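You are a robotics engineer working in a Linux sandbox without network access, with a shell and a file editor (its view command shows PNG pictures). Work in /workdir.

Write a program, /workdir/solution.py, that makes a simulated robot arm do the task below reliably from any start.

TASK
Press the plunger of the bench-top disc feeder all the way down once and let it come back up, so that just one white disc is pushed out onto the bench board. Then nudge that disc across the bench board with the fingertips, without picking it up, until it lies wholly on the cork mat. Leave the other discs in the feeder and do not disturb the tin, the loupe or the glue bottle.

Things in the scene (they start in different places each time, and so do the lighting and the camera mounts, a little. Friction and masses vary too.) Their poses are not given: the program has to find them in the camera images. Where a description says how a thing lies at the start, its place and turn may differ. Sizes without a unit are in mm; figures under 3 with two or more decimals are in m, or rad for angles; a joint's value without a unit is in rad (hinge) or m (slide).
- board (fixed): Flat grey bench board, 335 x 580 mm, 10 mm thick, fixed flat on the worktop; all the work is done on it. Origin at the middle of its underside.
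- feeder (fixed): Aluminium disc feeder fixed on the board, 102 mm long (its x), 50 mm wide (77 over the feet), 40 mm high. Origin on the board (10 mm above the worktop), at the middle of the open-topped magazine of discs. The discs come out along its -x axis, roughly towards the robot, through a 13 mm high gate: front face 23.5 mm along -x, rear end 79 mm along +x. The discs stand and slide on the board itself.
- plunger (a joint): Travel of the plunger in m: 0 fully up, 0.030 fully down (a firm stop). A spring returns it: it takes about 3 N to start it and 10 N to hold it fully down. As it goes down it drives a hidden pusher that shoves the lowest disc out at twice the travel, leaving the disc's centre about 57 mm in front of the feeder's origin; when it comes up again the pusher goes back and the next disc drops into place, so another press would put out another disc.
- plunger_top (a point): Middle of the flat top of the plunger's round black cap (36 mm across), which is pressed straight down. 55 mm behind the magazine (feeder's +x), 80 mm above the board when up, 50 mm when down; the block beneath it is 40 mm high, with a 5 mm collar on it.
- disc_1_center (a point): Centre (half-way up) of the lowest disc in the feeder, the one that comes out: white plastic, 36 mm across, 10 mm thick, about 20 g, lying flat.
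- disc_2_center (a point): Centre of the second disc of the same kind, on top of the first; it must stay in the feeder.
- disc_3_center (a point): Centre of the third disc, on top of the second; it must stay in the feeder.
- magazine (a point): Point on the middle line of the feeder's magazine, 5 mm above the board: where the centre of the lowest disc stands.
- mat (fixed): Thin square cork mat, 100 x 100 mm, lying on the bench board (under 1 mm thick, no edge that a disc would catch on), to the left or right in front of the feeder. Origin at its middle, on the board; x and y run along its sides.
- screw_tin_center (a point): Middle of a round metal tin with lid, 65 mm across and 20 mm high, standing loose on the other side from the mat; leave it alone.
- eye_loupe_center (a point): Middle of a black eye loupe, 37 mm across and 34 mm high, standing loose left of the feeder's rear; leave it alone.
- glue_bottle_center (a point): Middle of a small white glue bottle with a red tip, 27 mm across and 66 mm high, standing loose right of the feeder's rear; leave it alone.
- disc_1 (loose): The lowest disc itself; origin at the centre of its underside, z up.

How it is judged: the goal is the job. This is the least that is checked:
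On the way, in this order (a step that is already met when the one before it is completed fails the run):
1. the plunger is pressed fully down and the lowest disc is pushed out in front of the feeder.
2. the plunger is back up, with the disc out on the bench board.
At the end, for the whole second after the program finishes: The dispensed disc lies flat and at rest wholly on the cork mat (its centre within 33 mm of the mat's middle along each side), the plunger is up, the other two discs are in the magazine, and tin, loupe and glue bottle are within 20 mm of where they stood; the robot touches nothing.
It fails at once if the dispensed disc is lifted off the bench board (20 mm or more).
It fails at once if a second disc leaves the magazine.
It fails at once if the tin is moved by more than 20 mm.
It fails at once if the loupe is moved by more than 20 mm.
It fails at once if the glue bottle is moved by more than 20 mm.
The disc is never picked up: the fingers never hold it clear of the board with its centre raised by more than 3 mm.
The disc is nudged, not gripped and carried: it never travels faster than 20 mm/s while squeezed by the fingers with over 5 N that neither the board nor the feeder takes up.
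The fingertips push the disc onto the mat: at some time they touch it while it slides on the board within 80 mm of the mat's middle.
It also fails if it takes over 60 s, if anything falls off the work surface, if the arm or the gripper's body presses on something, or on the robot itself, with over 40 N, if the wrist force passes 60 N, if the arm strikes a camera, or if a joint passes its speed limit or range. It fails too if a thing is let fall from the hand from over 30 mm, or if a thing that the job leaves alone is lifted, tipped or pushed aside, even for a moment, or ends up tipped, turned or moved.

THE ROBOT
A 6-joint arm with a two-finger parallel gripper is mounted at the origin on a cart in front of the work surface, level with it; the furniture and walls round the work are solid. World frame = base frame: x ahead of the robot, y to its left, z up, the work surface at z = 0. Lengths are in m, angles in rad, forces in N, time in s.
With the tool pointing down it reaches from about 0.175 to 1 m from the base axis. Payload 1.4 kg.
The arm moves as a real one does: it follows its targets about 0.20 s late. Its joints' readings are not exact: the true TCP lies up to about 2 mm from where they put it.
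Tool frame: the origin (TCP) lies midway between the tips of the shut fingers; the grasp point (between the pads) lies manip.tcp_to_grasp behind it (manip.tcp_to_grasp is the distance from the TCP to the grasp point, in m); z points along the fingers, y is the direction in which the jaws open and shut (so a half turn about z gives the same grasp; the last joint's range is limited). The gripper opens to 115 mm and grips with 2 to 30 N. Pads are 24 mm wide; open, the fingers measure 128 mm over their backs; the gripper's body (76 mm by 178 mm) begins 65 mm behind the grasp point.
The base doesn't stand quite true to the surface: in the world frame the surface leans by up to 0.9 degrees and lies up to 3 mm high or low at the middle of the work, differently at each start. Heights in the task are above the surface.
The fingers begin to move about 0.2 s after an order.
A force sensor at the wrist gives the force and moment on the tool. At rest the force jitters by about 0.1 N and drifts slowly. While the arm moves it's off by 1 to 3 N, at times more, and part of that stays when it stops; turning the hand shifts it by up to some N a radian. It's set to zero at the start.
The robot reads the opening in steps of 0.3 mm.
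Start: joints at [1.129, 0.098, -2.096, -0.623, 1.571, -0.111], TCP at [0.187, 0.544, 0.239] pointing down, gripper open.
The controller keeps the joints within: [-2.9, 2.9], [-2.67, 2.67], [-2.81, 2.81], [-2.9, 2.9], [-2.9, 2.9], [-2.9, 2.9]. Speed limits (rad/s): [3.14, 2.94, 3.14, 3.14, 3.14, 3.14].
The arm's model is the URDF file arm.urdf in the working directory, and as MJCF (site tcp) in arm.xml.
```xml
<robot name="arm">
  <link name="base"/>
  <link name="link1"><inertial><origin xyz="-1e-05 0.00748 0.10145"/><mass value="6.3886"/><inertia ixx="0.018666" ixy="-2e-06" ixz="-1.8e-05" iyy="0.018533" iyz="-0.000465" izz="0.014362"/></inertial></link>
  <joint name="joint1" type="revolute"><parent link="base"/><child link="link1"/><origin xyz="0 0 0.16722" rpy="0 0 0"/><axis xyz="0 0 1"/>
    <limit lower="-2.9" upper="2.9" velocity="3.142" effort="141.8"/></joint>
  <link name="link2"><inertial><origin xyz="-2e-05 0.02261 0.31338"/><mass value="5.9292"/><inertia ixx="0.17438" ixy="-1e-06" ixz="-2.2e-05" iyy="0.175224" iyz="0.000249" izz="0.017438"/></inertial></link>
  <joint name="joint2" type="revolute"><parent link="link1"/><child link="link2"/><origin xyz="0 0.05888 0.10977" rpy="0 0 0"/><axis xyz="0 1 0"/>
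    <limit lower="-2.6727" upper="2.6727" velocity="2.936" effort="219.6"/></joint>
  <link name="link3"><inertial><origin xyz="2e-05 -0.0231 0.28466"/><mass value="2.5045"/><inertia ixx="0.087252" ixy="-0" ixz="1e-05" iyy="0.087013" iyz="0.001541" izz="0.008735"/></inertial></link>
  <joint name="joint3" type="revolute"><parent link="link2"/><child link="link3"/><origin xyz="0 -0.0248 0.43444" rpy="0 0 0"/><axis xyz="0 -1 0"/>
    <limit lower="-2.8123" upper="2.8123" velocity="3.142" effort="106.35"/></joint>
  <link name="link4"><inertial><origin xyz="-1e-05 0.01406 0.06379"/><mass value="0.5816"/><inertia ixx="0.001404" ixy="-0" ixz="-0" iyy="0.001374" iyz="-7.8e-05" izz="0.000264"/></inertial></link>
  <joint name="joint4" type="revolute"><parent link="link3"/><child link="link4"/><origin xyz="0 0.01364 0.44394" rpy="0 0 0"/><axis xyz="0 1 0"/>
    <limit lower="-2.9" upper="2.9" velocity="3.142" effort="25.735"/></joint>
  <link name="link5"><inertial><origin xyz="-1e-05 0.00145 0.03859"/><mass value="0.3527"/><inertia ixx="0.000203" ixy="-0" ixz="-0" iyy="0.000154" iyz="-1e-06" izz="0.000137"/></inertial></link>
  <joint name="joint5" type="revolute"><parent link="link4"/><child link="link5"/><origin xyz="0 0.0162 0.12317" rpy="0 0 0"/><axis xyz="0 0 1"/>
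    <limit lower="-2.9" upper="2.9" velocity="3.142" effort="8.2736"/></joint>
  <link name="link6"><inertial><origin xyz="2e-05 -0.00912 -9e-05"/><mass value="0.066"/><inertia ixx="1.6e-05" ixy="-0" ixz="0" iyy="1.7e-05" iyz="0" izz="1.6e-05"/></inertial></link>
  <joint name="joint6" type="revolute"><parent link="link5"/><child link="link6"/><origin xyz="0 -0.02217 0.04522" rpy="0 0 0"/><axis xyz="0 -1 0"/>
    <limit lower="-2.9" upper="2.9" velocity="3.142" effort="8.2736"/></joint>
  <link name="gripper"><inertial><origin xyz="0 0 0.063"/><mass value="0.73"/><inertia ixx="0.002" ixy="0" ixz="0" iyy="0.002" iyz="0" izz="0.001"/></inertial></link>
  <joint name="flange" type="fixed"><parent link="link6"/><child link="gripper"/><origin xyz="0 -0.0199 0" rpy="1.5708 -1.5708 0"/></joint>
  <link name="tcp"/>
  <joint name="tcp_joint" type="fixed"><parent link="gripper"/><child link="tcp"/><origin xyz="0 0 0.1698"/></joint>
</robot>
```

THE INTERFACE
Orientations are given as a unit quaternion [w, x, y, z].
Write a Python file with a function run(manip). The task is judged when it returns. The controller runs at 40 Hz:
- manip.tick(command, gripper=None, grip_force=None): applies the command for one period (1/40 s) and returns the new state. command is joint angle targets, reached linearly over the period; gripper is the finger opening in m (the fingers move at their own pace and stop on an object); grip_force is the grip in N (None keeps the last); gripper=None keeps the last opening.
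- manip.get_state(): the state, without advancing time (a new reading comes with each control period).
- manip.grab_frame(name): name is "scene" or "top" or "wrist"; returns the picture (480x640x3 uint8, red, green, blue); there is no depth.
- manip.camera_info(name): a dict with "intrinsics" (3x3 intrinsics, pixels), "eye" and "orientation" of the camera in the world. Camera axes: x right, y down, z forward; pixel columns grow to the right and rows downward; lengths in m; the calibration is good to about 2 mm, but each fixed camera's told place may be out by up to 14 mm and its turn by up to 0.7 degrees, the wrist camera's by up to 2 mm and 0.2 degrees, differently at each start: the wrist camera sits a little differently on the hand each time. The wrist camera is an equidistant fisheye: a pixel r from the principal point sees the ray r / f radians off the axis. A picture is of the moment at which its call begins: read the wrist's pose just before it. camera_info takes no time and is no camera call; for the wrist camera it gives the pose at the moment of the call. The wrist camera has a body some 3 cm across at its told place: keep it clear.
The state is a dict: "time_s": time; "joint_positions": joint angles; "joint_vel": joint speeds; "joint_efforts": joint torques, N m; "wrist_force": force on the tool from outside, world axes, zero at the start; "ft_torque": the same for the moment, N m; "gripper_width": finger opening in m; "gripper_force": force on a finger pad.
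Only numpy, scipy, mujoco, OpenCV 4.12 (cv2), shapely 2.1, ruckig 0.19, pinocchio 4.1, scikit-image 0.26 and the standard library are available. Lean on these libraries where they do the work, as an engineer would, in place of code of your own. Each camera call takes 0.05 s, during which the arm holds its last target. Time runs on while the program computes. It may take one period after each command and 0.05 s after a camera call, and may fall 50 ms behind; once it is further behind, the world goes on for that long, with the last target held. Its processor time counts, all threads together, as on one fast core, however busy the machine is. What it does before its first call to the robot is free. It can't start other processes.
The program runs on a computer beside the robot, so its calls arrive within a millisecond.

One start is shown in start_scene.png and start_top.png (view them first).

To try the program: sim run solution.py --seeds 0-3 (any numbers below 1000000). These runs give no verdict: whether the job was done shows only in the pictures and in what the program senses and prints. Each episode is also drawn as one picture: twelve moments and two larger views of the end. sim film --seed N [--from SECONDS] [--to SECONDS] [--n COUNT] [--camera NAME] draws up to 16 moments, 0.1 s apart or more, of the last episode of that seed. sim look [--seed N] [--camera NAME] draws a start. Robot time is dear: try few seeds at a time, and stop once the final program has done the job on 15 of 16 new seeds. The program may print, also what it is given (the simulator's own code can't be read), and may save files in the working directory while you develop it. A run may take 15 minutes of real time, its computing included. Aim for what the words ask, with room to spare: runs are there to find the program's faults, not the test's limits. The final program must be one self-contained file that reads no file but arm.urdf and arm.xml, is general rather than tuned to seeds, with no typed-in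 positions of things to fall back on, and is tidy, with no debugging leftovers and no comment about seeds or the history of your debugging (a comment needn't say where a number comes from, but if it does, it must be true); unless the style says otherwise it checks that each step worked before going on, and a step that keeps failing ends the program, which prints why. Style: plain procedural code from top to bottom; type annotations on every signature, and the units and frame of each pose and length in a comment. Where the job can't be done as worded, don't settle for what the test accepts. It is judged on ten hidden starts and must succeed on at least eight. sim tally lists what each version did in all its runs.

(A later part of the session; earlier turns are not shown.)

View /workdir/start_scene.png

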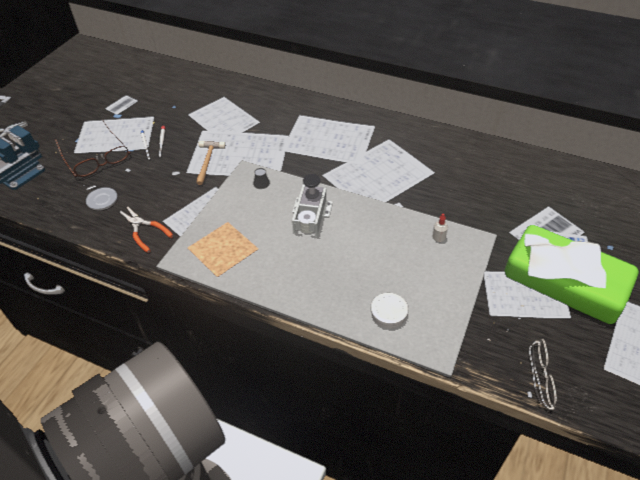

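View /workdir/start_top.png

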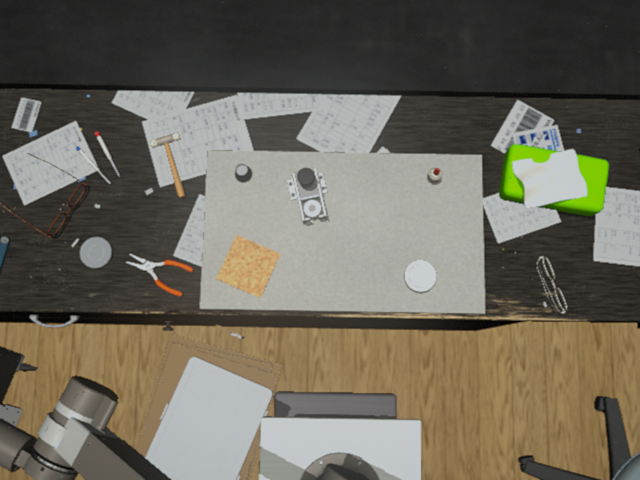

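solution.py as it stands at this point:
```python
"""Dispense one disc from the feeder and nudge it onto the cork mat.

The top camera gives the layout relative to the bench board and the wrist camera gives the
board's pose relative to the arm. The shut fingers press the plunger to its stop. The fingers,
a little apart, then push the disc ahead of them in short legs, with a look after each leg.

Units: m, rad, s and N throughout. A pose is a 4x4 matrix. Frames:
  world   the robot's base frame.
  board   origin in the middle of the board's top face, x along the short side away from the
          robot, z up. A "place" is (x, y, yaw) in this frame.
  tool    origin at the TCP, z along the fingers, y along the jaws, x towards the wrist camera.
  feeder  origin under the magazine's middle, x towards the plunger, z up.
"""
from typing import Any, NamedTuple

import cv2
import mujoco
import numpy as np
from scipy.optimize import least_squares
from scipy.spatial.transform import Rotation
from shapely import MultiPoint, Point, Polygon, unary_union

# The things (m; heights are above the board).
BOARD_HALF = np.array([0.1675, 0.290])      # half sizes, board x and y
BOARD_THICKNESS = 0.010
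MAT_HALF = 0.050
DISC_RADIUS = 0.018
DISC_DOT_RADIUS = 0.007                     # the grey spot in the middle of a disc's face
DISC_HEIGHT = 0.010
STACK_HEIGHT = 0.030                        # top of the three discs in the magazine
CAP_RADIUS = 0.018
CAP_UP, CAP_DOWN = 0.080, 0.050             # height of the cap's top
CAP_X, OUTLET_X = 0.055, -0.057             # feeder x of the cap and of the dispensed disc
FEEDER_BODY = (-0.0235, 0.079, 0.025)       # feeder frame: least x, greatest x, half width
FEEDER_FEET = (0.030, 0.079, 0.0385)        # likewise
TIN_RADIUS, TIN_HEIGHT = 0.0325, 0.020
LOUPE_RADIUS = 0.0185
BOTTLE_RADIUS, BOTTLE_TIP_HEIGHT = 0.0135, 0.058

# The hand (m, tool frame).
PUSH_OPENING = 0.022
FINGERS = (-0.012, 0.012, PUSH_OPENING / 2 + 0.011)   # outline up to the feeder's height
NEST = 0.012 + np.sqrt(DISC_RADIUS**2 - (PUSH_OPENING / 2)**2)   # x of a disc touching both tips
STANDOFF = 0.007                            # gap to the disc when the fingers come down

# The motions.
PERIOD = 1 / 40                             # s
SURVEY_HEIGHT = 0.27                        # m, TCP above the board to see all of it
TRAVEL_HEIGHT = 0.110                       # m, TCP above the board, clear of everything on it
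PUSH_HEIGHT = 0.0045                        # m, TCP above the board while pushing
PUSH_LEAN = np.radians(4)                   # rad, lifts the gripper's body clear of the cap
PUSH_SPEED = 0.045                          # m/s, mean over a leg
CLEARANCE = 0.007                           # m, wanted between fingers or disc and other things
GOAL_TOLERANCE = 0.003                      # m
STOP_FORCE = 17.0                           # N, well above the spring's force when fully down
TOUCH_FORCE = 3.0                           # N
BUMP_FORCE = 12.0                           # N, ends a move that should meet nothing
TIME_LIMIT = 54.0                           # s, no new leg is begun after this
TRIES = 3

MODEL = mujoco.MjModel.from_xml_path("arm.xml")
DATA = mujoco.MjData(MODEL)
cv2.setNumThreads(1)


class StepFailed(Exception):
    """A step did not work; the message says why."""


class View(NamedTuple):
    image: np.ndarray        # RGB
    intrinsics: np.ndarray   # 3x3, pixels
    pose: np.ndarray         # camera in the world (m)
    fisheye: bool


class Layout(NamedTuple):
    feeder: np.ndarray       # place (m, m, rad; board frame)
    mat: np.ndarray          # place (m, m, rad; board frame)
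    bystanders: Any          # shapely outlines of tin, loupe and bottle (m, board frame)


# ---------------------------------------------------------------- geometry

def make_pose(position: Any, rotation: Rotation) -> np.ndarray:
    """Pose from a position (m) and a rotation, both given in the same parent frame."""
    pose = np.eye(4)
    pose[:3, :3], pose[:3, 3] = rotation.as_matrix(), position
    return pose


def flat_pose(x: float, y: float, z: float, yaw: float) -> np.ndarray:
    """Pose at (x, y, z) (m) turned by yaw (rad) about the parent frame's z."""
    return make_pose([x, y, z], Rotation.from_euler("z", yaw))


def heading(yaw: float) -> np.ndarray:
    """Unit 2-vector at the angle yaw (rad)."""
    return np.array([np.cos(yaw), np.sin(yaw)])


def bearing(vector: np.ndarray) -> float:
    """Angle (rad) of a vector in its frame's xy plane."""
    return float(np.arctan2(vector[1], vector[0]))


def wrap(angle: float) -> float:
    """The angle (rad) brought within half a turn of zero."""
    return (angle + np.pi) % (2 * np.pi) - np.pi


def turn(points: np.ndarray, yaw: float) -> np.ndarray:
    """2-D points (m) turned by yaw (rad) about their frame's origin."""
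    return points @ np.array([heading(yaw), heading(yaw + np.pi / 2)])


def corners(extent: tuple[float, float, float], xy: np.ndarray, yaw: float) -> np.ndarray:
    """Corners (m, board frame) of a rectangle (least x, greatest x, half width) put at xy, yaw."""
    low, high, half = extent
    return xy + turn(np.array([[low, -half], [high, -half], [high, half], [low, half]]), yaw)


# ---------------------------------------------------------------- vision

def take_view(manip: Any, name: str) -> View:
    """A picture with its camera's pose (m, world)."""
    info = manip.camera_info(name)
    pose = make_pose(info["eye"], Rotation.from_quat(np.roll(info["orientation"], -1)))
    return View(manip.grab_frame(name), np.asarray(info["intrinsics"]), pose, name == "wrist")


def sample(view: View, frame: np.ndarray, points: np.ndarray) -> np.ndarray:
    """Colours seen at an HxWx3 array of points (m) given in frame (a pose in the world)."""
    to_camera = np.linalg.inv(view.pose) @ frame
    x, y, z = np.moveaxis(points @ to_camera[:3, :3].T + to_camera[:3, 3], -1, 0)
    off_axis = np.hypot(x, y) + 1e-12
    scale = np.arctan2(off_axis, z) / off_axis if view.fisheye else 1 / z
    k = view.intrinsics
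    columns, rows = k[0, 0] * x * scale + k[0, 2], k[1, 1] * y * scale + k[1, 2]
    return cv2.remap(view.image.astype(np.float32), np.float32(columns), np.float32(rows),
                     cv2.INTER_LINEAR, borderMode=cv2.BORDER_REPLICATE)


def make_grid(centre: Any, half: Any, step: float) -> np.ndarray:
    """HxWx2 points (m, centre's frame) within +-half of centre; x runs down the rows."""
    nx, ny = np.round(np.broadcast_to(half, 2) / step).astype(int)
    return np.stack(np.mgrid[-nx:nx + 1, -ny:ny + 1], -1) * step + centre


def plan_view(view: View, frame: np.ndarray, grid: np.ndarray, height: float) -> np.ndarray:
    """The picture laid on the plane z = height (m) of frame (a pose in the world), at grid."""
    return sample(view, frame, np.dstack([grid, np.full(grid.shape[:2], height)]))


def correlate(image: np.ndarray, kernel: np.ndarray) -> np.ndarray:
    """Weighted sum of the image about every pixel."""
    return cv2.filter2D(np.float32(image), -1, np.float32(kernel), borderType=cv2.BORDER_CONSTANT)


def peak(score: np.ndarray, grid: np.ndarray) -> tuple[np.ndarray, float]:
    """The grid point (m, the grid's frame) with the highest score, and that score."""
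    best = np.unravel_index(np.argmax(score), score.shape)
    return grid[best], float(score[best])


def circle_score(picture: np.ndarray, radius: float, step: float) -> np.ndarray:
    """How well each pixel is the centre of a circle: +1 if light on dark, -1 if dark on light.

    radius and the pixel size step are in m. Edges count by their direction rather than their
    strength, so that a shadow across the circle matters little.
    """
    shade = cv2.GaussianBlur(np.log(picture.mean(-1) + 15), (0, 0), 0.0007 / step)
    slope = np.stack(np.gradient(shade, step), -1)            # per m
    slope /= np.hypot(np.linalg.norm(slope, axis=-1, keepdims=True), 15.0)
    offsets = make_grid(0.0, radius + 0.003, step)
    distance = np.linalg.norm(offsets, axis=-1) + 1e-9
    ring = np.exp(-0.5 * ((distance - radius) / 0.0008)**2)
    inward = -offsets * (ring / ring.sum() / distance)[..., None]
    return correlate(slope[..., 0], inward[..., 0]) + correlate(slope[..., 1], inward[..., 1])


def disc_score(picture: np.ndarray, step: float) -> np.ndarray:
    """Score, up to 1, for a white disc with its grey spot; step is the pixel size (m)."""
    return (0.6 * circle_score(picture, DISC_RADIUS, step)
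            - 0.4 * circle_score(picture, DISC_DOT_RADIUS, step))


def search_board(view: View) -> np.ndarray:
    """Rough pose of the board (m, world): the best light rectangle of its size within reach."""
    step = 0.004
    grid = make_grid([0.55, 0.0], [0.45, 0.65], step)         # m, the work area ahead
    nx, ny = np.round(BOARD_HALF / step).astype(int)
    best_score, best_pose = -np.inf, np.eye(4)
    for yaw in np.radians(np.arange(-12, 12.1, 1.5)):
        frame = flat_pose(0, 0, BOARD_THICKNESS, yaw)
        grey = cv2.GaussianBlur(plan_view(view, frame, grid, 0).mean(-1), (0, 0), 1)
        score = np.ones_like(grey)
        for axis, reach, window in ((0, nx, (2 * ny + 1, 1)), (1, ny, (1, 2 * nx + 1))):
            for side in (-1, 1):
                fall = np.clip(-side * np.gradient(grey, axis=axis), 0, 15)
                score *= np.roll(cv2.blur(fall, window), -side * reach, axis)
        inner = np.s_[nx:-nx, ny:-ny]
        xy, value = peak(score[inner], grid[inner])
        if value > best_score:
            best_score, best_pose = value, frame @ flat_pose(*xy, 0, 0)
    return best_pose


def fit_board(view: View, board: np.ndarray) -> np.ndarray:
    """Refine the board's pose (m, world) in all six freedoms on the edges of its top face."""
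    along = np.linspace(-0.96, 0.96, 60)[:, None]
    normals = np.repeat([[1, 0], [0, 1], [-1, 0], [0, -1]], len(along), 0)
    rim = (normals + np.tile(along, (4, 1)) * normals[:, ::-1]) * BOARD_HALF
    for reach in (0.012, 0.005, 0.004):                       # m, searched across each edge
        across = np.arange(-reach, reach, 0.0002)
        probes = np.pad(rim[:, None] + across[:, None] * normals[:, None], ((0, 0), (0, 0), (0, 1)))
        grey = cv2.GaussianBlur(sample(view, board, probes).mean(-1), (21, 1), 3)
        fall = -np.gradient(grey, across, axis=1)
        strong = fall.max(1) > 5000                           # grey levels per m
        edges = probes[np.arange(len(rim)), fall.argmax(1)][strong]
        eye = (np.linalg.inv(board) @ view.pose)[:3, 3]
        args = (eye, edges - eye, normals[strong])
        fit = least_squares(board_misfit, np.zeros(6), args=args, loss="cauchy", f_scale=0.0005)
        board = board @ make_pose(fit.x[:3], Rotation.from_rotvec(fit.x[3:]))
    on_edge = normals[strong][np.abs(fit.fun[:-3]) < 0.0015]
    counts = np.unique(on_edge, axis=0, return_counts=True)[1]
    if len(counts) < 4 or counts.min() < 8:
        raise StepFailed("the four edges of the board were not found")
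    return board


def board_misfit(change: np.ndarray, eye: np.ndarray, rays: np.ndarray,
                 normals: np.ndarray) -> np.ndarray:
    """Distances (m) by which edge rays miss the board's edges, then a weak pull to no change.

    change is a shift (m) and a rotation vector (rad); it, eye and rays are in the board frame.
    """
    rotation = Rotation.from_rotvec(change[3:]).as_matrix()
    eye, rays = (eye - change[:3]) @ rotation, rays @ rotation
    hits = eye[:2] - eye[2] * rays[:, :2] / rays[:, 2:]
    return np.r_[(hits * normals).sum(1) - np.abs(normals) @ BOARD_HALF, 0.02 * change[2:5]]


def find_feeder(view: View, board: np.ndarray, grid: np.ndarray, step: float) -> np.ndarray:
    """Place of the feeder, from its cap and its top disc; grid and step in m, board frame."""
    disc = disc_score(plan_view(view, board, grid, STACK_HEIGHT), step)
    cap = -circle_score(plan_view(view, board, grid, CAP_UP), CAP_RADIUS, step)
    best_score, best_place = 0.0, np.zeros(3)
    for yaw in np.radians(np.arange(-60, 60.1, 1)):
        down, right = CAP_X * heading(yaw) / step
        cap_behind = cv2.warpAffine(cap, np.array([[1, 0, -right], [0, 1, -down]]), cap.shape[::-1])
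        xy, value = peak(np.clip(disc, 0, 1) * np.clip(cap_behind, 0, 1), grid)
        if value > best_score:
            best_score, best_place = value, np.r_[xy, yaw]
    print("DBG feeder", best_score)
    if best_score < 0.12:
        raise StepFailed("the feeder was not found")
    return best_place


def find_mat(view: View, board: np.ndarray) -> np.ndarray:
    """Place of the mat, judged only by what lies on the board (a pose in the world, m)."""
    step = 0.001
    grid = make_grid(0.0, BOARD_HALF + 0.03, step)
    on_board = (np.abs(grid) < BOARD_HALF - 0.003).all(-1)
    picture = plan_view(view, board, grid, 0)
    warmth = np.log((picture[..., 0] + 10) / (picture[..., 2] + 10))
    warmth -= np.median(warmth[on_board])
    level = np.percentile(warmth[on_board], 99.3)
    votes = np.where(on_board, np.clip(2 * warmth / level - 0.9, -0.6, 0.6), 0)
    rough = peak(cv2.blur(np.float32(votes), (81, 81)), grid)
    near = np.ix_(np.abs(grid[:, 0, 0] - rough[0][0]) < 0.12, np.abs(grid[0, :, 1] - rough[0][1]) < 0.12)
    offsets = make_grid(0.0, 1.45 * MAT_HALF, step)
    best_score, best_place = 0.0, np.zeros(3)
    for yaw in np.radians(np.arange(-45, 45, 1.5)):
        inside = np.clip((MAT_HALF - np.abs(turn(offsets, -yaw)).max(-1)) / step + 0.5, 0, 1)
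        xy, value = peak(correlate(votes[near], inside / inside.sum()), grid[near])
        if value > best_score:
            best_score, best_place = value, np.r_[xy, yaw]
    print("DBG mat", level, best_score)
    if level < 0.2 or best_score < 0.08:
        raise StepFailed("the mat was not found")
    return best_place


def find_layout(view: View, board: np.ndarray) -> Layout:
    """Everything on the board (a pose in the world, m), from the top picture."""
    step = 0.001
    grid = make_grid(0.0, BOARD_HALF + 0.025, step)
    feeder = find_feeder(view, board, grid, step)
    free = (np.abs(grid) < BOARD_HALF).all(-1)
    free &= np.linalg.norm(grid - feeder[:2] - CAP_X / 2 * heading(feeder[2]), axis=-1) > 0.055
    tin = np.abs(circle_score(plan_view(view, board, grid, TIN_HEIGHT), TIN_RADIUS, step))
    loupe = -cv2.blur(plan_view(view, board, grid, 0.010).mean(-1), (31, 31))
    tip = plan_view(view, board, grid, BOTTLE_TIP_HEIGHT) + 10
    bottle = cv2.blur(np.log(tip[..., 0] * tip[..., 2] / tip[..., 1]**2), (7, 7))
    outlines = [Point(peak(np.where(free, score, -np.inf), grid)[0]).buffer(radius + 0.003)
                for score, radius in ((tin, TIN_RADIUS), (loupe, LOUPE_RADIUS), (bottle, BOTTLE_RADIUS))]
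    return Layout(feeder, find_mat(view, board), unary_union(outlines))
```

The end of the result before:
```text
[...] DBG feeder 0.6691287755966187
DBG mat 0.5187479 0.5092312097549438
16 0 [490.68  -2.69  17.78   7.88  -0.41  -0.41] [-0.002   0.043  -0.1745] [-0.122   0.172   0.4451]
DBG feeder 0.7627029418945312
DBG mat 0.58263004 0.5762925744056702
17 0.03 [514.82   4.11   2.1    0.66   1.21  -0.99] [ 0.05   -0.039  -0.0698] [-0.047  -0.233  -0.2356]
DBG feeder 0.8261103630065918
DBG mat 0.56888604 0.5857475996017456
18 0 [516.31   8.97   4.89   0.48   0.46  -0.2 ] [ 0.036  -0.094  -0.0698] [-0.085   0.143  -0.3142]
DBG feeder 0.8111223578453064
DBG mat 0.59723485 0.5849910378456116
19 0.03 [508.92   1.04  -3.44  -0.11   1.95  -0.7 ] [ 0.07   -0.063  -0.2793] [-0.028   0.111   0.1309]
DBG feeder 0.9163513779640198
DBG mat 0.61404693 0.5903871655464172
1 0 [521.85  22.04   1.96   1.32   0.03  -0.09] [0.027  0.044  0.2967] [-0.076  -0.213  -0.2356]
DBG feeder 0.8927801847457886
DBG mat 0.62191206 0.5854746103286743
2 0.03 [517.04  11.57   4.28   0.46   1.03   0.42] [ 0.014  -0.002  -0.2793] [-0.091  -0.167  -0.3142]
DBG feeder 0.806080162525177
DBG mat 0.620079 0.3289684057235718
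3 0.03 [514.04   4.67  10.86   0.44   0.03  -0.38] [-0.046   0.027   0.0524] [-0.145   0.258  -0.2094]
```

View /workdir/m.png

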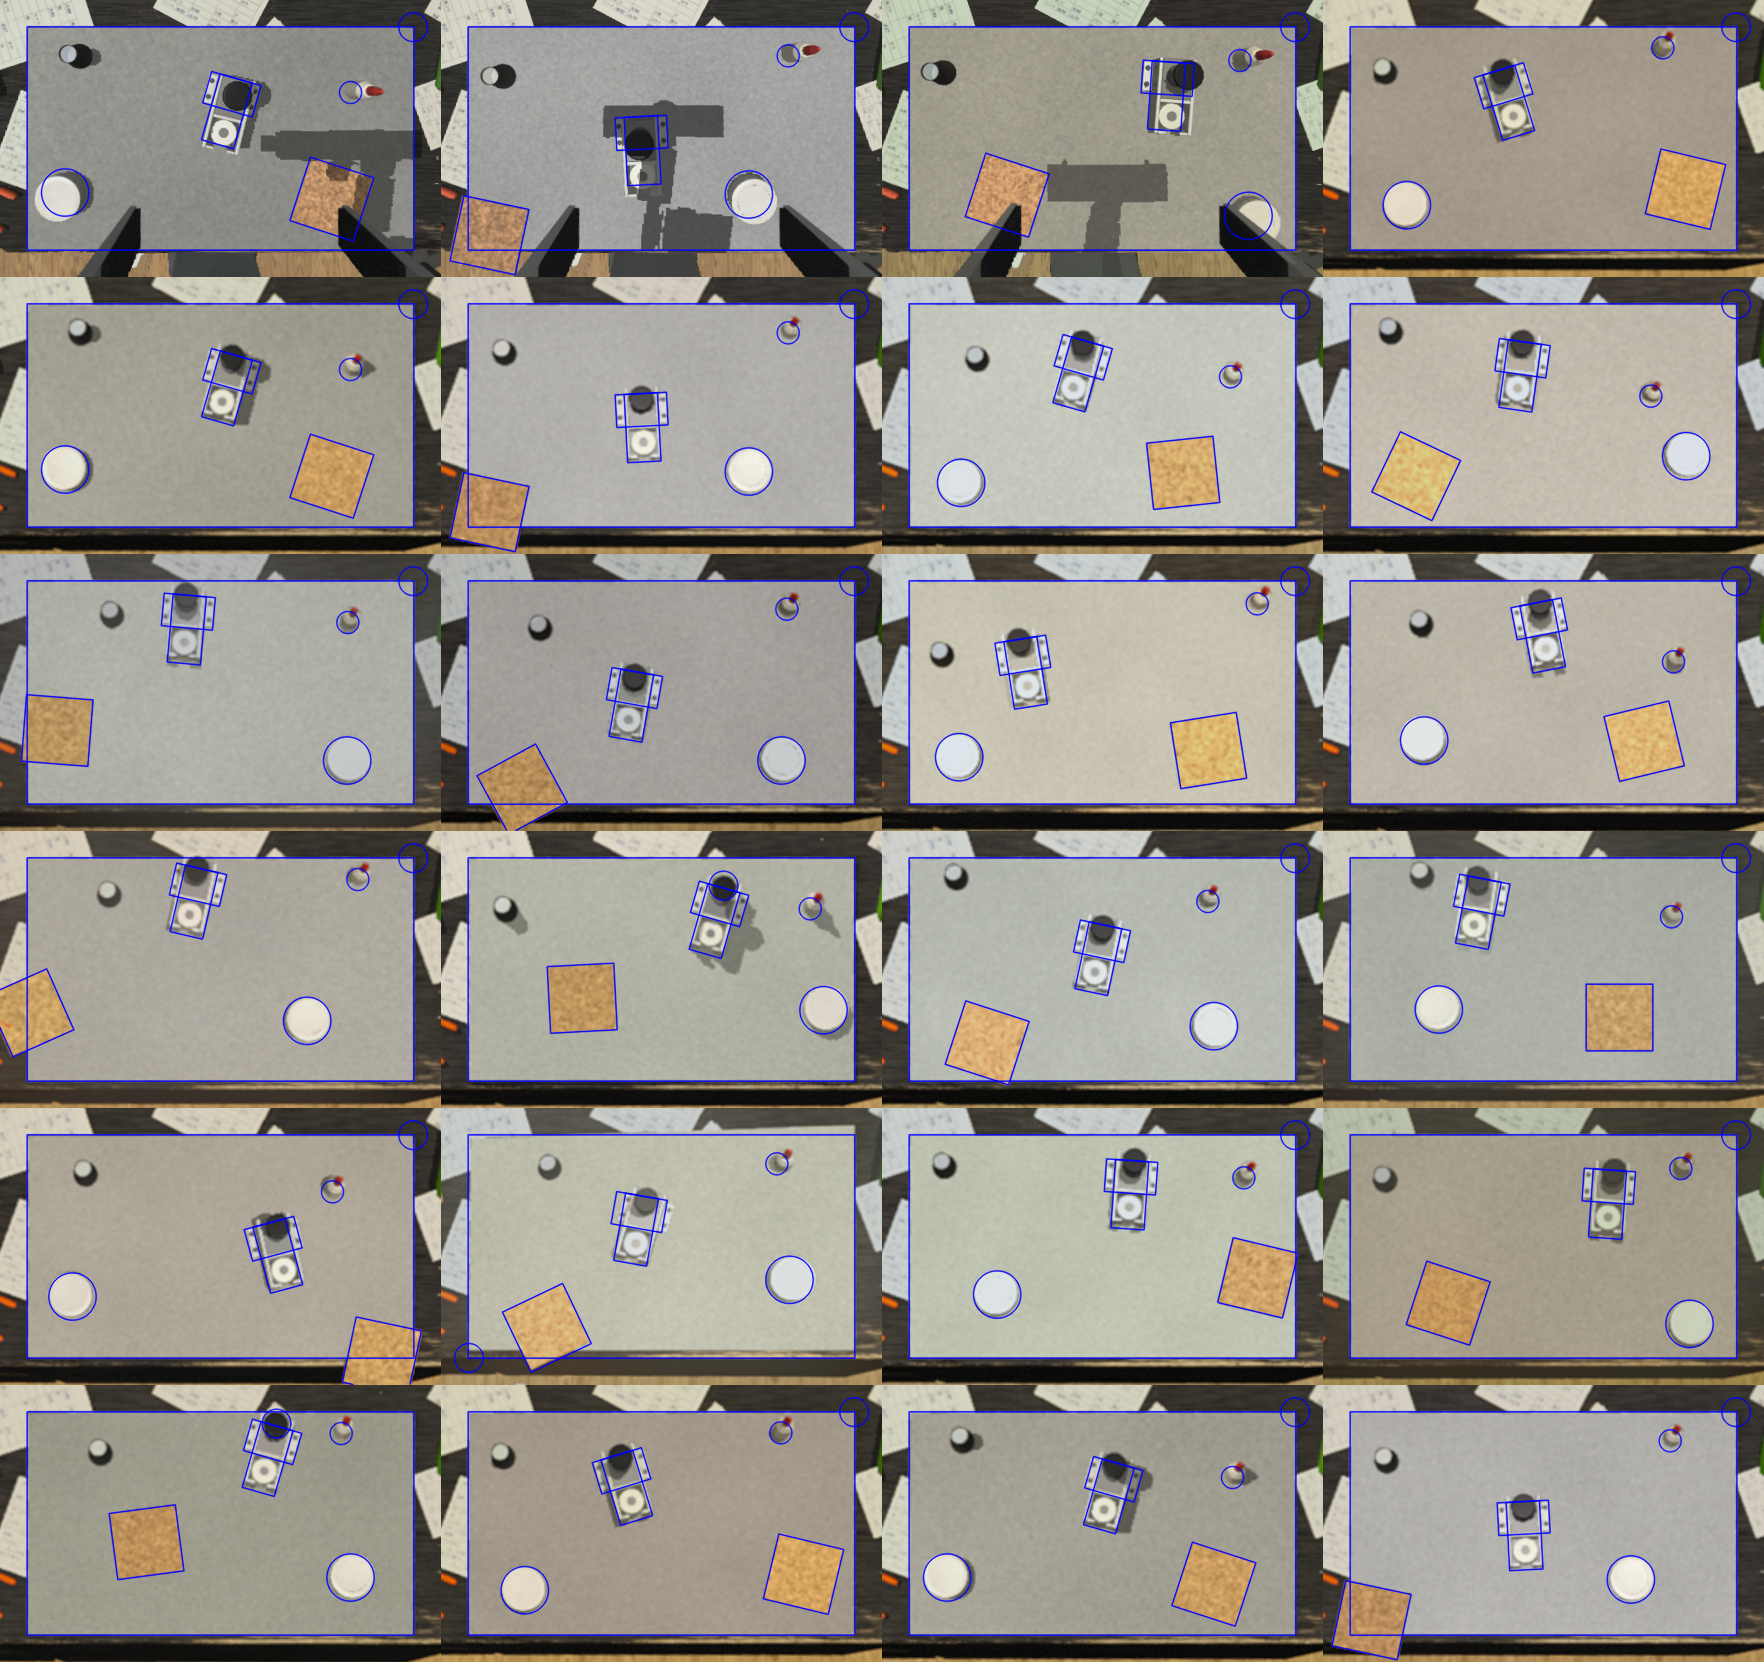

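```bash
cd /workdir; python - <<'E'
s=open('solution.py').read()
s=s.replace("""    if len(counts) < 4 or counts.min() < 8:
""","""    if len(counts) < 4 or counts.min() < 8 or board[2, 2] < np.cos(np.radians(3)):
""")
a=s.index("    free = (np.abs(grid) < BOARD_HALF).all(-1)")
s=s[:a]+'''    cap = feeder[:2] + CAP_X * heading(feeder[2])
    free = (np.abs(grid) < BOARD_HALF).all(-1) & (np.linalg.norm(grid - cap, axis=-1) > 0.045)
    tin = np.abs(circle_score(plan_view(view, board, grid, TIN_HEIGHT), TIN_RADIUS, step))
    loupe = -circle_score(plan_view(view, board, grid, 0.005), LOUPE_RADIUS, step)
    tip = plan_view(view, board, grid, BOTTLE_TIP_HEIGHT) + 10
    bottle = cv2.blur(np.log(tip[..., 0] * tip[..., 2] / tip[..., 1]**2), (7, 7))
    found = ((tin, TIN_RADIUS), (loupe, LOUPE_RADIUS), (bottle, BOTTLE_RADIUS))
    outlines = [Point(peak(np.where(free, score, -np.inf), grid)[0]).buffer(radius + 0.003)
                for score, radius in found]
    return Layout(feeder, find_mat(view, board), unary_union(outlines))


def find_circle(view: View, board: np.ndarray, near: np.ndarray, reach: float,
                thing: str) -> np.ndarray | None:
    """Centre (m, board frame) of the loose "disc" or the raised "cap" within reach (m) of near."""
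    step = 0.0005
    grid = make_grid(near, reach + 0.025, step)
    if thing == "disc":
        score = disc_score(plan_view(view, board, grid, DISC_HEIGHT), step)
    else:
        score = -circle_score(plan_view(view, board, grid, CAP_UP), CAP_RADIUS, step)
    xy, value = peak(np.where(np.linalg.norm(grid - near, axis=-1) < reach, score, -1), grid)
    print("DBG", thing, round(value, 2), np.round((xy - near) * 1e3, 1))
    DBG.append((thing, view, board, near, xy))
    return xy if value > 0.45 else None


# ---------------------------------------------------------------- motion

def tool_pose(joints: np.ndarray) -> np.ndarray:
    """Pose of the tool (m, world) at the given joint angles (rad)."""
    DATA.qpos[:] = joints
    mujoco.mj_kinematics(MODEL, DATA)
    site = DATA.site("tcp")
    return make_pose(site.xpos, Rotation.from_matrix(site.xmat.reshape(3, 3)))


def solve_joints(target: np.ndarray, joints: np.ndarray) -> np.ndarray:
    """Joint angles (rad) near joints that put the tool at target (m, world)."""
    jacobian = np.zeros((6, 6))
    for _ in range(20):
        pose = tool_pose(joints)
        error = np.r_[target[:3, 3] - pose[:3, 3],
                      Rotation.from_matrix(target[:3, :3] @ pose[:3, :3].T).as_rotvec()]
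        if np.abs(error).max() < 1e-5:
            if (np.abs(joints) > MODEL.jnt_range[:, 1] - 0.02).any():
                break
            return joints
        mujoco.mj_comPos(MODEL, DATA)
        mujoco.mj_jacSite(MODEL, DATA, jacobian[:3], jacobian[3:], MODEL.site("tcp").id)
        joints = joints + np.linalg.solve(jacobian, error)
    raise StepFailed(f"the arm cannot reach {np.round(target[:3, 3], 3)} m")


def hand_pose(board: np.ndarray, xy: np.ndarray, height: float, yaw: float,
              lean: float = 0.0) -> np.ndarray:
    """Tool pose (m, world) pointing down at the board.

    xy and height (m) are the TCP's and yaw (rad) is the tool x axis's, in the board frame;
    lean (rad) rolls the hand about the tool x axis.
    """
    return board @ make_pose([*xy, height], Rotation.from_euler("ZX", [yaw, np.pi + lean]))


def measured_height(arm: Arm, board: np.ndarray) -> float:
    """Height (m) of the TCP above the board (a pose in the world), by the joints' readings."""
    pose = tool_pose(arm.manip.get_state()["joint_positions"])
    return float((np.linalg.inv(board) @ pose)[2, 3])


def command(arm: Arm, target: np.ndarray) -> np.ndarray:
    """Order the tool to target (m, world) for one period; returns the wrist force (N, world)."""
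    arm.joints[:] = solve_joints(target, arm.joints)
    st = arm.manip.tick(arm.joints.copy())
    LOG.append(np.r_[st["time_s"], target[:3, 3], tool_pose(st["joint_positions"])[:3, 3], st["wrist_force"]])
    return st["wrist_force"]


def hold(arm: Arm, seconds: float) -> np.ndarray:
    """Keep the last target; returns the mean wrist force (N, world) of the last few periods."""
    target = tool_pose(arm.joints)
    return np.mean([command(arm, target) for _ in range(round(seconds / PERIOD))][-4:], axis=0)


def move(arm: Arm, target: np.ndarray, speed: float = 0.25, limit: float = BUMP_FORCE) -> None:
    """Take the tool smoothly along a straight line to target (m, world) at a mean speed (m/s).

    Gives up if the wrist force changes by more than limit (N).
    """
    start = tool_pose(arm.joints)
    shift = target[:3, 3] - start[:3, 3]
    facing = Rotation.from_matrix(start[:3, :3])
    twist = (Rotation.from_matrix(target[:3, :3]) * facing.inv()).as_rotvec()
    seconds = 0.3 + max(np.linalg.norm(shift) / speed, np.linalg.norm(twist) / 1.2)
    rest = arm.manip.get_state()["wrist_force"]
    for t in np.linspace(0, 1, round(seconds / PERIOD) + 1)[1:]:
        s = t**3 * (10 - 15 * t + 6 * t**2)
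        pose = make_pose(start[:3, 3] + s * shift, Rotation.from_rotvec(s * twist) * facing)
        if np.linalg.norm(command(arm, pose) - rest) > limit:
            arm.joints[:] = arm.manip.get_state()["joint_positions"]
            raise StepFailed("the hand met something in its way")


def rise(arm: Arm, board: np.ndarray, height: float, speed: float = 0.15,
         limit: float = BUMP_FORCE) -> None:
    """Move square to the board (a pose in the world) until the TCP is height (m) above it."""
    pose = np.linalg.inv(board) @ tool_pose(arm.joints)
    pose[2, 3] = height
    move(arm, board @ pose, speed, limit)


def creep_down(arm: Arm, board: np.ndarray, lowest: float, speed: float, force: float) -> bool:
    """Descend at speed (m/s) until the upward wrist force (N) is reached.

    Returns False if the TCP's target gets to the height lowest (m above the board) first.
    """
    pose = np.linalg.inv(board) @ tool_pose(arm.joints)
    while pose[2, 3] > lowest:
        pose[2, 3] -= speed * PERIOD
        if command(arm, board @ pose)[2] > force:
            return True
    return False


def set_opening(arm: Arm, opening: float) -> None:
    """Order the fingers to an opening (m); they get there during the next move."""
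    arm.manip.tick(arm.joints.copy(), gripper=opening, grip_force=15.0)


def await_opening(arm: Arm, opening: float) -> None:
    """Wait for the fingers to be at an opening (m)."""
    for _ in range(20):
        if abs(arm.manip.get_state()["gripper_width"] - opening) < 0.002:
            return
        hold(arm, 0.1)
    raise StepFailed("the fingers did not reach their opening")


# ---------------------------------------------------------------- planning

def mat_margin(mat: np.ndarray, xy: np.ndarray) -> np.ndarray:
    """Distance (m) from the rim of a disc at xy (m, board frame) to the nearest side of the mat."""
    return MAT_HALF - DISC_RADIUS - np.abs(turn(xy - mat[:2], -mat[2])).max(-1)


def choose_goal(mat: np.ndarray) -> np.ndarray:
    """The disc's goal (m, board frame): the mat's middle, or inboard of it near the board's edge."""
    grid = make_grid(mat[:2], MAT_HALF, 0.0005)
    support = (BOARD_HALF - np.abs(grid)).min(-1) - DISC_RADIUS / 2
    goal, margin = peak(np.minimum(mat_margin(mat, grid), support), grid)
    if margin < 0.002:
        raise StepFailed("too little of the mat lies on the board")
    return goal


def plan_leg(layout: Layout, disc: np.ndarray, goal: np.ndarray,
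             last_yaw: float | None) -> tuple[float, np.ndarray]:
    """The next push: the hand's yaw (rad) and where the disc ends (m), in the board frame.

    It is the push most nearly towards the goal that keeps fingers and disc clear of all else,
    or failing that the one with most room. last_yaw is the hand's yaw if it is already down
    behind the disc and has to swing round it.
    """
    feeder = [Polygon(corners(part, layout.feeder[:2], layout.feeder[2]))
              for part in (FEEDER_BODY, FEEDER_FEET)]
    obstacles = unary_union([*feeder, layout.bystanders])
    direct, distance = bearing(goal - disc), float(np.linalg.norm(goal - disc))
    options = []
    for offset in sorted(np.radians(np.arange(-100, 101, 4)), key=abs):
        yaw = direct + offset
        if abs(wrap(yaw - bearing(disc + [0.5, 0]))) > 2.65:      # the last joint's range
            continue
        course = yaw - np.clip(offset, -MAX_SLANT, MAX_SLANT)
        longest = LONG_LEG if abs(offset) <= MAX_SLANT else SHORT_LEG
        length = distance / np.ceil(distance / longest) if abs(offset) <= MAX_SLANT else min(longest, distance)
        end = disc + length * heading(course)
        swing = [yaw] if last_yaw is None else np.linspace(yaw + wrap(last_yaw - yaw), yaw, 6)[1:]
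        outlines = [corners(FINGERS, disc - (NEST + STANDOFF) * heading(a), a) for a in swing]
        stroke = np.vstack([outlines[-1], corners(FINGERS, end - NEST * heading(yaw), yaw)])
        swept = unary_union([*map(Polygon, outlines), MultiPoint(stroke).convex_hull,
                             MultiPoint([disc, end]).convex_hull.buffer(DISC_RADIUS)])
        room = swept.distance(obstacles)
        if (np.abs(end) < BOARD_HALF - 0.005).all():
            options.append((room, wrap(yaw), end))
            if room >= CLEARANCE:
                break
    room, yaw, end = max(options, key=lambda option: option[0], default=(0.0, 0.0, disc))
    print("DBG leg", round(room * 1e3, 1), round(np.degrees(yaw)), round(np.degrees(direct)), np.round(end * 1e3))
    if room < 0.002:
        raise StepFailed("there is no room to push the disc towards the mat")
    return yaw, end


# ---------------------------------------------------------------- steps

def survey(arm: Arm) -> tuple[np.ndarray, Layout]:
    """The board's pose (m, world) by the wrist camera, and the layout by the top camera."""
    top = take_view(arm.manip, "top")
    rough = fit_board(top, search_board(top))
    layout = find_layout(top, rough)
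    for attempt in range(TRIES):
        move(arm, hand_pose(rough, np.array([0.0, 0.02 * attempt]), SURVEY_HEIGHT + 0.02 * attempt, 0), 0.35)
        hold(arm, 0.4)
        view = take_view(arm.manip, "wrist")
        DBG.append(("survey", view, top))
        try:
            return fit_board(view, search_board(view)), layout
        except StepFailed as failure:
            print(f"Looking again: {failure}.")
    raise StepFailed("the wrist camera did not find the board")


def look_from_above(arm: Arm, board: np.ndarray, xy: np.ndarray, yaw: float, attempt: int) -> View:
    """A wrist picture from about over xy (m, board frame); yaw (rad) is the hand's.

    Each further attempt stands a little differently, which moves the hand's shadow.
    """
    back = 0.065 + 0.015 * attempt
    move(arm, hand_pose(board, xy - back * heading(yaw), TRAVEL_HEIGHT + 0.015 * attempt, yaw))
    hold(arm, 0.35)
    return take_view(arm.manip, "wrist")


def locate(arm: Arm, board: np.ndarray, near: np.ndarray, reach: float, yaw: float,
           thing: str) -> np.ndarray:
    """Centre (m, board frame) of the "disc" or "cap" within reach (m) of near, seen from above."""
    for attempt in range(TRIES):
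        view = look_from_above(arm, board, near, yaw, attempt)
        xy = find_circle(view, board, near, reach, thing)
        if xy is not None:
            return xy
    raise StepFailed(f"the {thing} is not where it should be")


def press_plunger(arm: Arm, board: np.ndarray, cap: np.ndarray, yaw: float) -> None:
    """Press the cap at xy cap (m, board frame) to its stop, once, and let it up; yaw in rad."""
    move(arm, hand_pose(board, cap, TRAVEL_HEIGHT - 0.010, yaw))
    await_opening(arm, 0.0)
    rise(arm, board, CAP_UP + 0.008)
    firm = hold(arm, 0.3)[2] + STOP_FORCE
    stopped = (creep_down(arm, board, CAP_DOWN + 0.005, 0.020, firm)
               or creep_down(arm, board, CAP_DOWN - 0.015, 0.005, firm))
    hold(arm, 0.3)
    height = measured_height(arm, board)
    print("DBG stop", stopped, height, hold(arm, 0.1))
    rise(arm, board, CAP_UP + 0.008, 0.035, limit=np.inf)
    rise(arm, board, TRAVEL_HEIGHT)
    if not stopped or abs(height - CAP_DOWN) > 0.008:
        raise StepFailed(f"the plunger's stop was not felt; the press ended {height * 1e3:.0f} mm up")


def feel_board(arm: Arm, board: np.ndarray, xy: np.ndarray, yaw: float, lean: float) -> float:
    """Touch the board lightly at xy (m, board frame); returns the surface's z there (m).

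    yaw and lean (rad) are the hand's. The fingertips end at their pushing height.
    """
    move(arm, hand_pose(board, xy, TRAVEL_HEIGHT, yaw, lean))
    await_opening(arm, PUSH_OPENING)
    rise(arm, board, 0.030)
    rise(arm, board, 0.009, 0.05)
    if not creep_down(arm, board, -0.010, 0.006, hold(arm, 0.25)[2] + TOUCH_FORCE):
        raise StepFailed("the board was not felt")
    surface = measured_height(arm, board) - TIP_HALF_SPAN * abs(np.sin(lean))
    arm.joints[:] = arm.manip.get_state()["joint_positions"]
    rise(arm, board, surface + PUSH_HEIGHT, limit=np.inf)
    print("DBG surface", np.round(xy * 1e3), round(surface * 1e3, 2))
    if surface > 0.007:
        raise StepFailed("the fingertips came down on something other than the board")
    return surface


def nudge(arm: Arm, board: np.ndarray, layout: Layout, disc: np.ndarray, goal: np.ndarray,
          goal_surface: float) -> tuple[np.ndarray, float]:
    """Come down behind the disc and push it until it is at the goal or has left the fingertips.

    disc and goal (m) and the surface's z at the goal (m) are in the board frame. Returns where
    the disc should now be (m) and the hand's yaw (rad), with the hand raised.
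    """
    yaw, end = plan_leg(layout, disc, goal, None)
    lean = PUSH_LEAN * np.sign(np.sin(layout.feeder[2] - yaw)) * -1
    start = disc - (NEST + STANDOFF) * heading(yaw)
    start_surface = feel_board(arm, board, start, yaw, lean)

    def behind(xy: np.ndarray, gap: float) -> np.ndarray:
        """Tool pose (m, world) with the fingertips gap (m) behind a disc at xy (m, board frame)."""
        tcp = xy - (NEST + gap) * heading(yaw)
        progress = (tcp - start) @ (goal - start) / ((goal - start) @ (goal - start))
        surface = np.interp(progress, [0, 1], [start_surface, goal_surface])
        return hand_pose(board, tcp, surface + PUSH_HEIGHT, yaw, lean)

    while True:
        move(arm, behind(end, 0), PUSH_SPEED)
        hold(arm, 0.4)
        seen = find_circle(take_view(arm.manip, "wrist"), board, end, 0.020, "disc")
        if seen is not None: print("DBG nest", np.round(turn(seen - end, -yaw) * 1e3, 1), arm.manip.get_state()["time_s"])
        if seen is None or np.linalg.norm(seen - end) > 0.008:
            break
        if np.linalg.norm(end - goal) < 0.001 or arm.manip.get_state()["time_s"] > TIME_LIMIT:
            break
        disc = end
        last_yaw = yaw
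        yaw, end = plan_leg(layout, disc, goal, last_yaw)
        if abs(wrap(yaw - last_yaw)) > 0.02:
            move(arm, behind(disc, 0.002), PUSH_SPEED)
    move(arm, behind(end, STANDOFF), PUSH_SPEED)
    rise(arm, board, TRAVEL_HEIGHT)
    return end, yaw


def do_job(arm: Arm) -> None:
    """The whole job; positions are in m and yaws in rad, in the board frame."""
    board, layout = survey(arm)
    print("DBG board", np.round(board[:3, 3] * 1e3, 1), np.round(np.degrees(Rotation.from_matrix(board[:3, :3]).as_rotvec()), 2), layout.feeder, layout.mat)
    origin, axis = layout.feeder[:2], heading(layout.feeder[2])
    outlet = origin + OUTLET_X * axis
    goal = choose_goal(layout.mat)
    yaw, _ = plan_leg(layout, outlet, goal, None)

    set_opening(arm, PUSH_OPENING)
    goal_surface = feel_board(arm, board, goal, yaw, 0.0)
    rise(arm, board, TRAVEL_HEIGHT)

    set_opening(arm, 0.0)
    cap = locate(arm, board, origin + CAP_X * axis, 0.012, yaw, "cap")
    press_plunger(arm, board, cap, yaw)

    set_opening(arm, PUSH_OPENING)
    disc = locate(arm, board, outlet, 0.025, yaw, "disc")
    if find_circle(take_view(arm.manip, "wrist"), board, cap, 0.008, "cap") is None:
        locate(arm, board, cap, 0.008, yaw, "cap")
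    layout = layout._replace(feeder=np.r_[cap - CAP_X * heading(bearing(cap - disc)), bearing(cap - disc)])

    for _ in range(TRIES):
        expected, yaw = nudge(arm, board, layout, disc, goal, goal_surface)
        disc = locate(arm, board, expected, 0.040, yaw, "disc")
        margin = float(mat_margin(layout.mat, disc))
        if margin > 0.5 * mat_margin(layout.mat, goal):
            print(f"Done: the disc lies on the mat, its rim {margin * 1e3:.0f} mm inside the edge.")
            return
        if arm.manip.get_state()["time_s"] > TIME_LIMIT - 6:
            break
    raise StepFailed("the disc could not be brought well onto the mat")


DBG, LOG = [], []


def run(manip: Any) -> None:
    """Entry point."""
    arm = Arm(manip, np.array(manip.get_state()["joint_positions"], dtype=float))
    try:
        do_job(arm)
    except StepFailed as failure:
        print(f"Stopped: {failure}.")
    hold(arm, 0.3)
    import pickle; tag = int(DBG[0][2].image.sum() % 100000); print("DBG tag", tag)
    pickle.dump(([tuple(tuple(x) if isinstance(x, View) else x for x in e) for e in DBG], np.array(LOG)), open(f"dev/r_{tag}.pkl", "wb"))
'''
s=s.replace('''class View(NamedTuple):''','''class Arm(NamedTuple):
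    manip: Any
    joints: np.ndarray       # the last joint targets (rad), updated in place


class View(NamedTuple):''')
s=s.replace('''STANDOFF = 0.007 ''','''TIP_HALF_SPAN = PUSH_OPENING / 2 + 0.0065   # y of a fingertip's outer edge
STANDOFF = 0.007 ''')
s=s.replace('''CLEARANCE = 0.007 ''','''LONG_LEG, SHORT_LEG = 0.090, 0.035          # m, pushed between looks; short ones are detours
MAX_SLANT = np.radians(15)                  # rad, between the tool x axis and the disc's course
CLEARANCE = 0.007 ''')
open('solution.py','w').write(s)
E
python dev/tv.py >/dev/null; cat > dev/tp.py <<'E'
import sys; sys.path.insert(0,'.')
from solution import *
# lean sign: the body's end on the cap's side must rise
for yaw in (1.6,-1.6):
    lean=PUSH_LEAN*np.sign(np.sin(0-yaw))*-1
    T=hand_pose(np.eye(4),np.zeros(2),0.0045,yaw,lean)
    print(yaw,[(T@[0,y,-.0765,1])[:3].round(4) for y in (.089,-.089)])
E
python dev/tp.py
```

View /workdir/m.png

```text
1.6 [array([0.0941, 0.0027, 0.0746]), array([-0.0834, -0.0024,  0.087 ])]
-1.6 [array([-0.0834,  0.0024,  0.087 ]), array([ 0.0941, -0.0027,  0.0746])]
```

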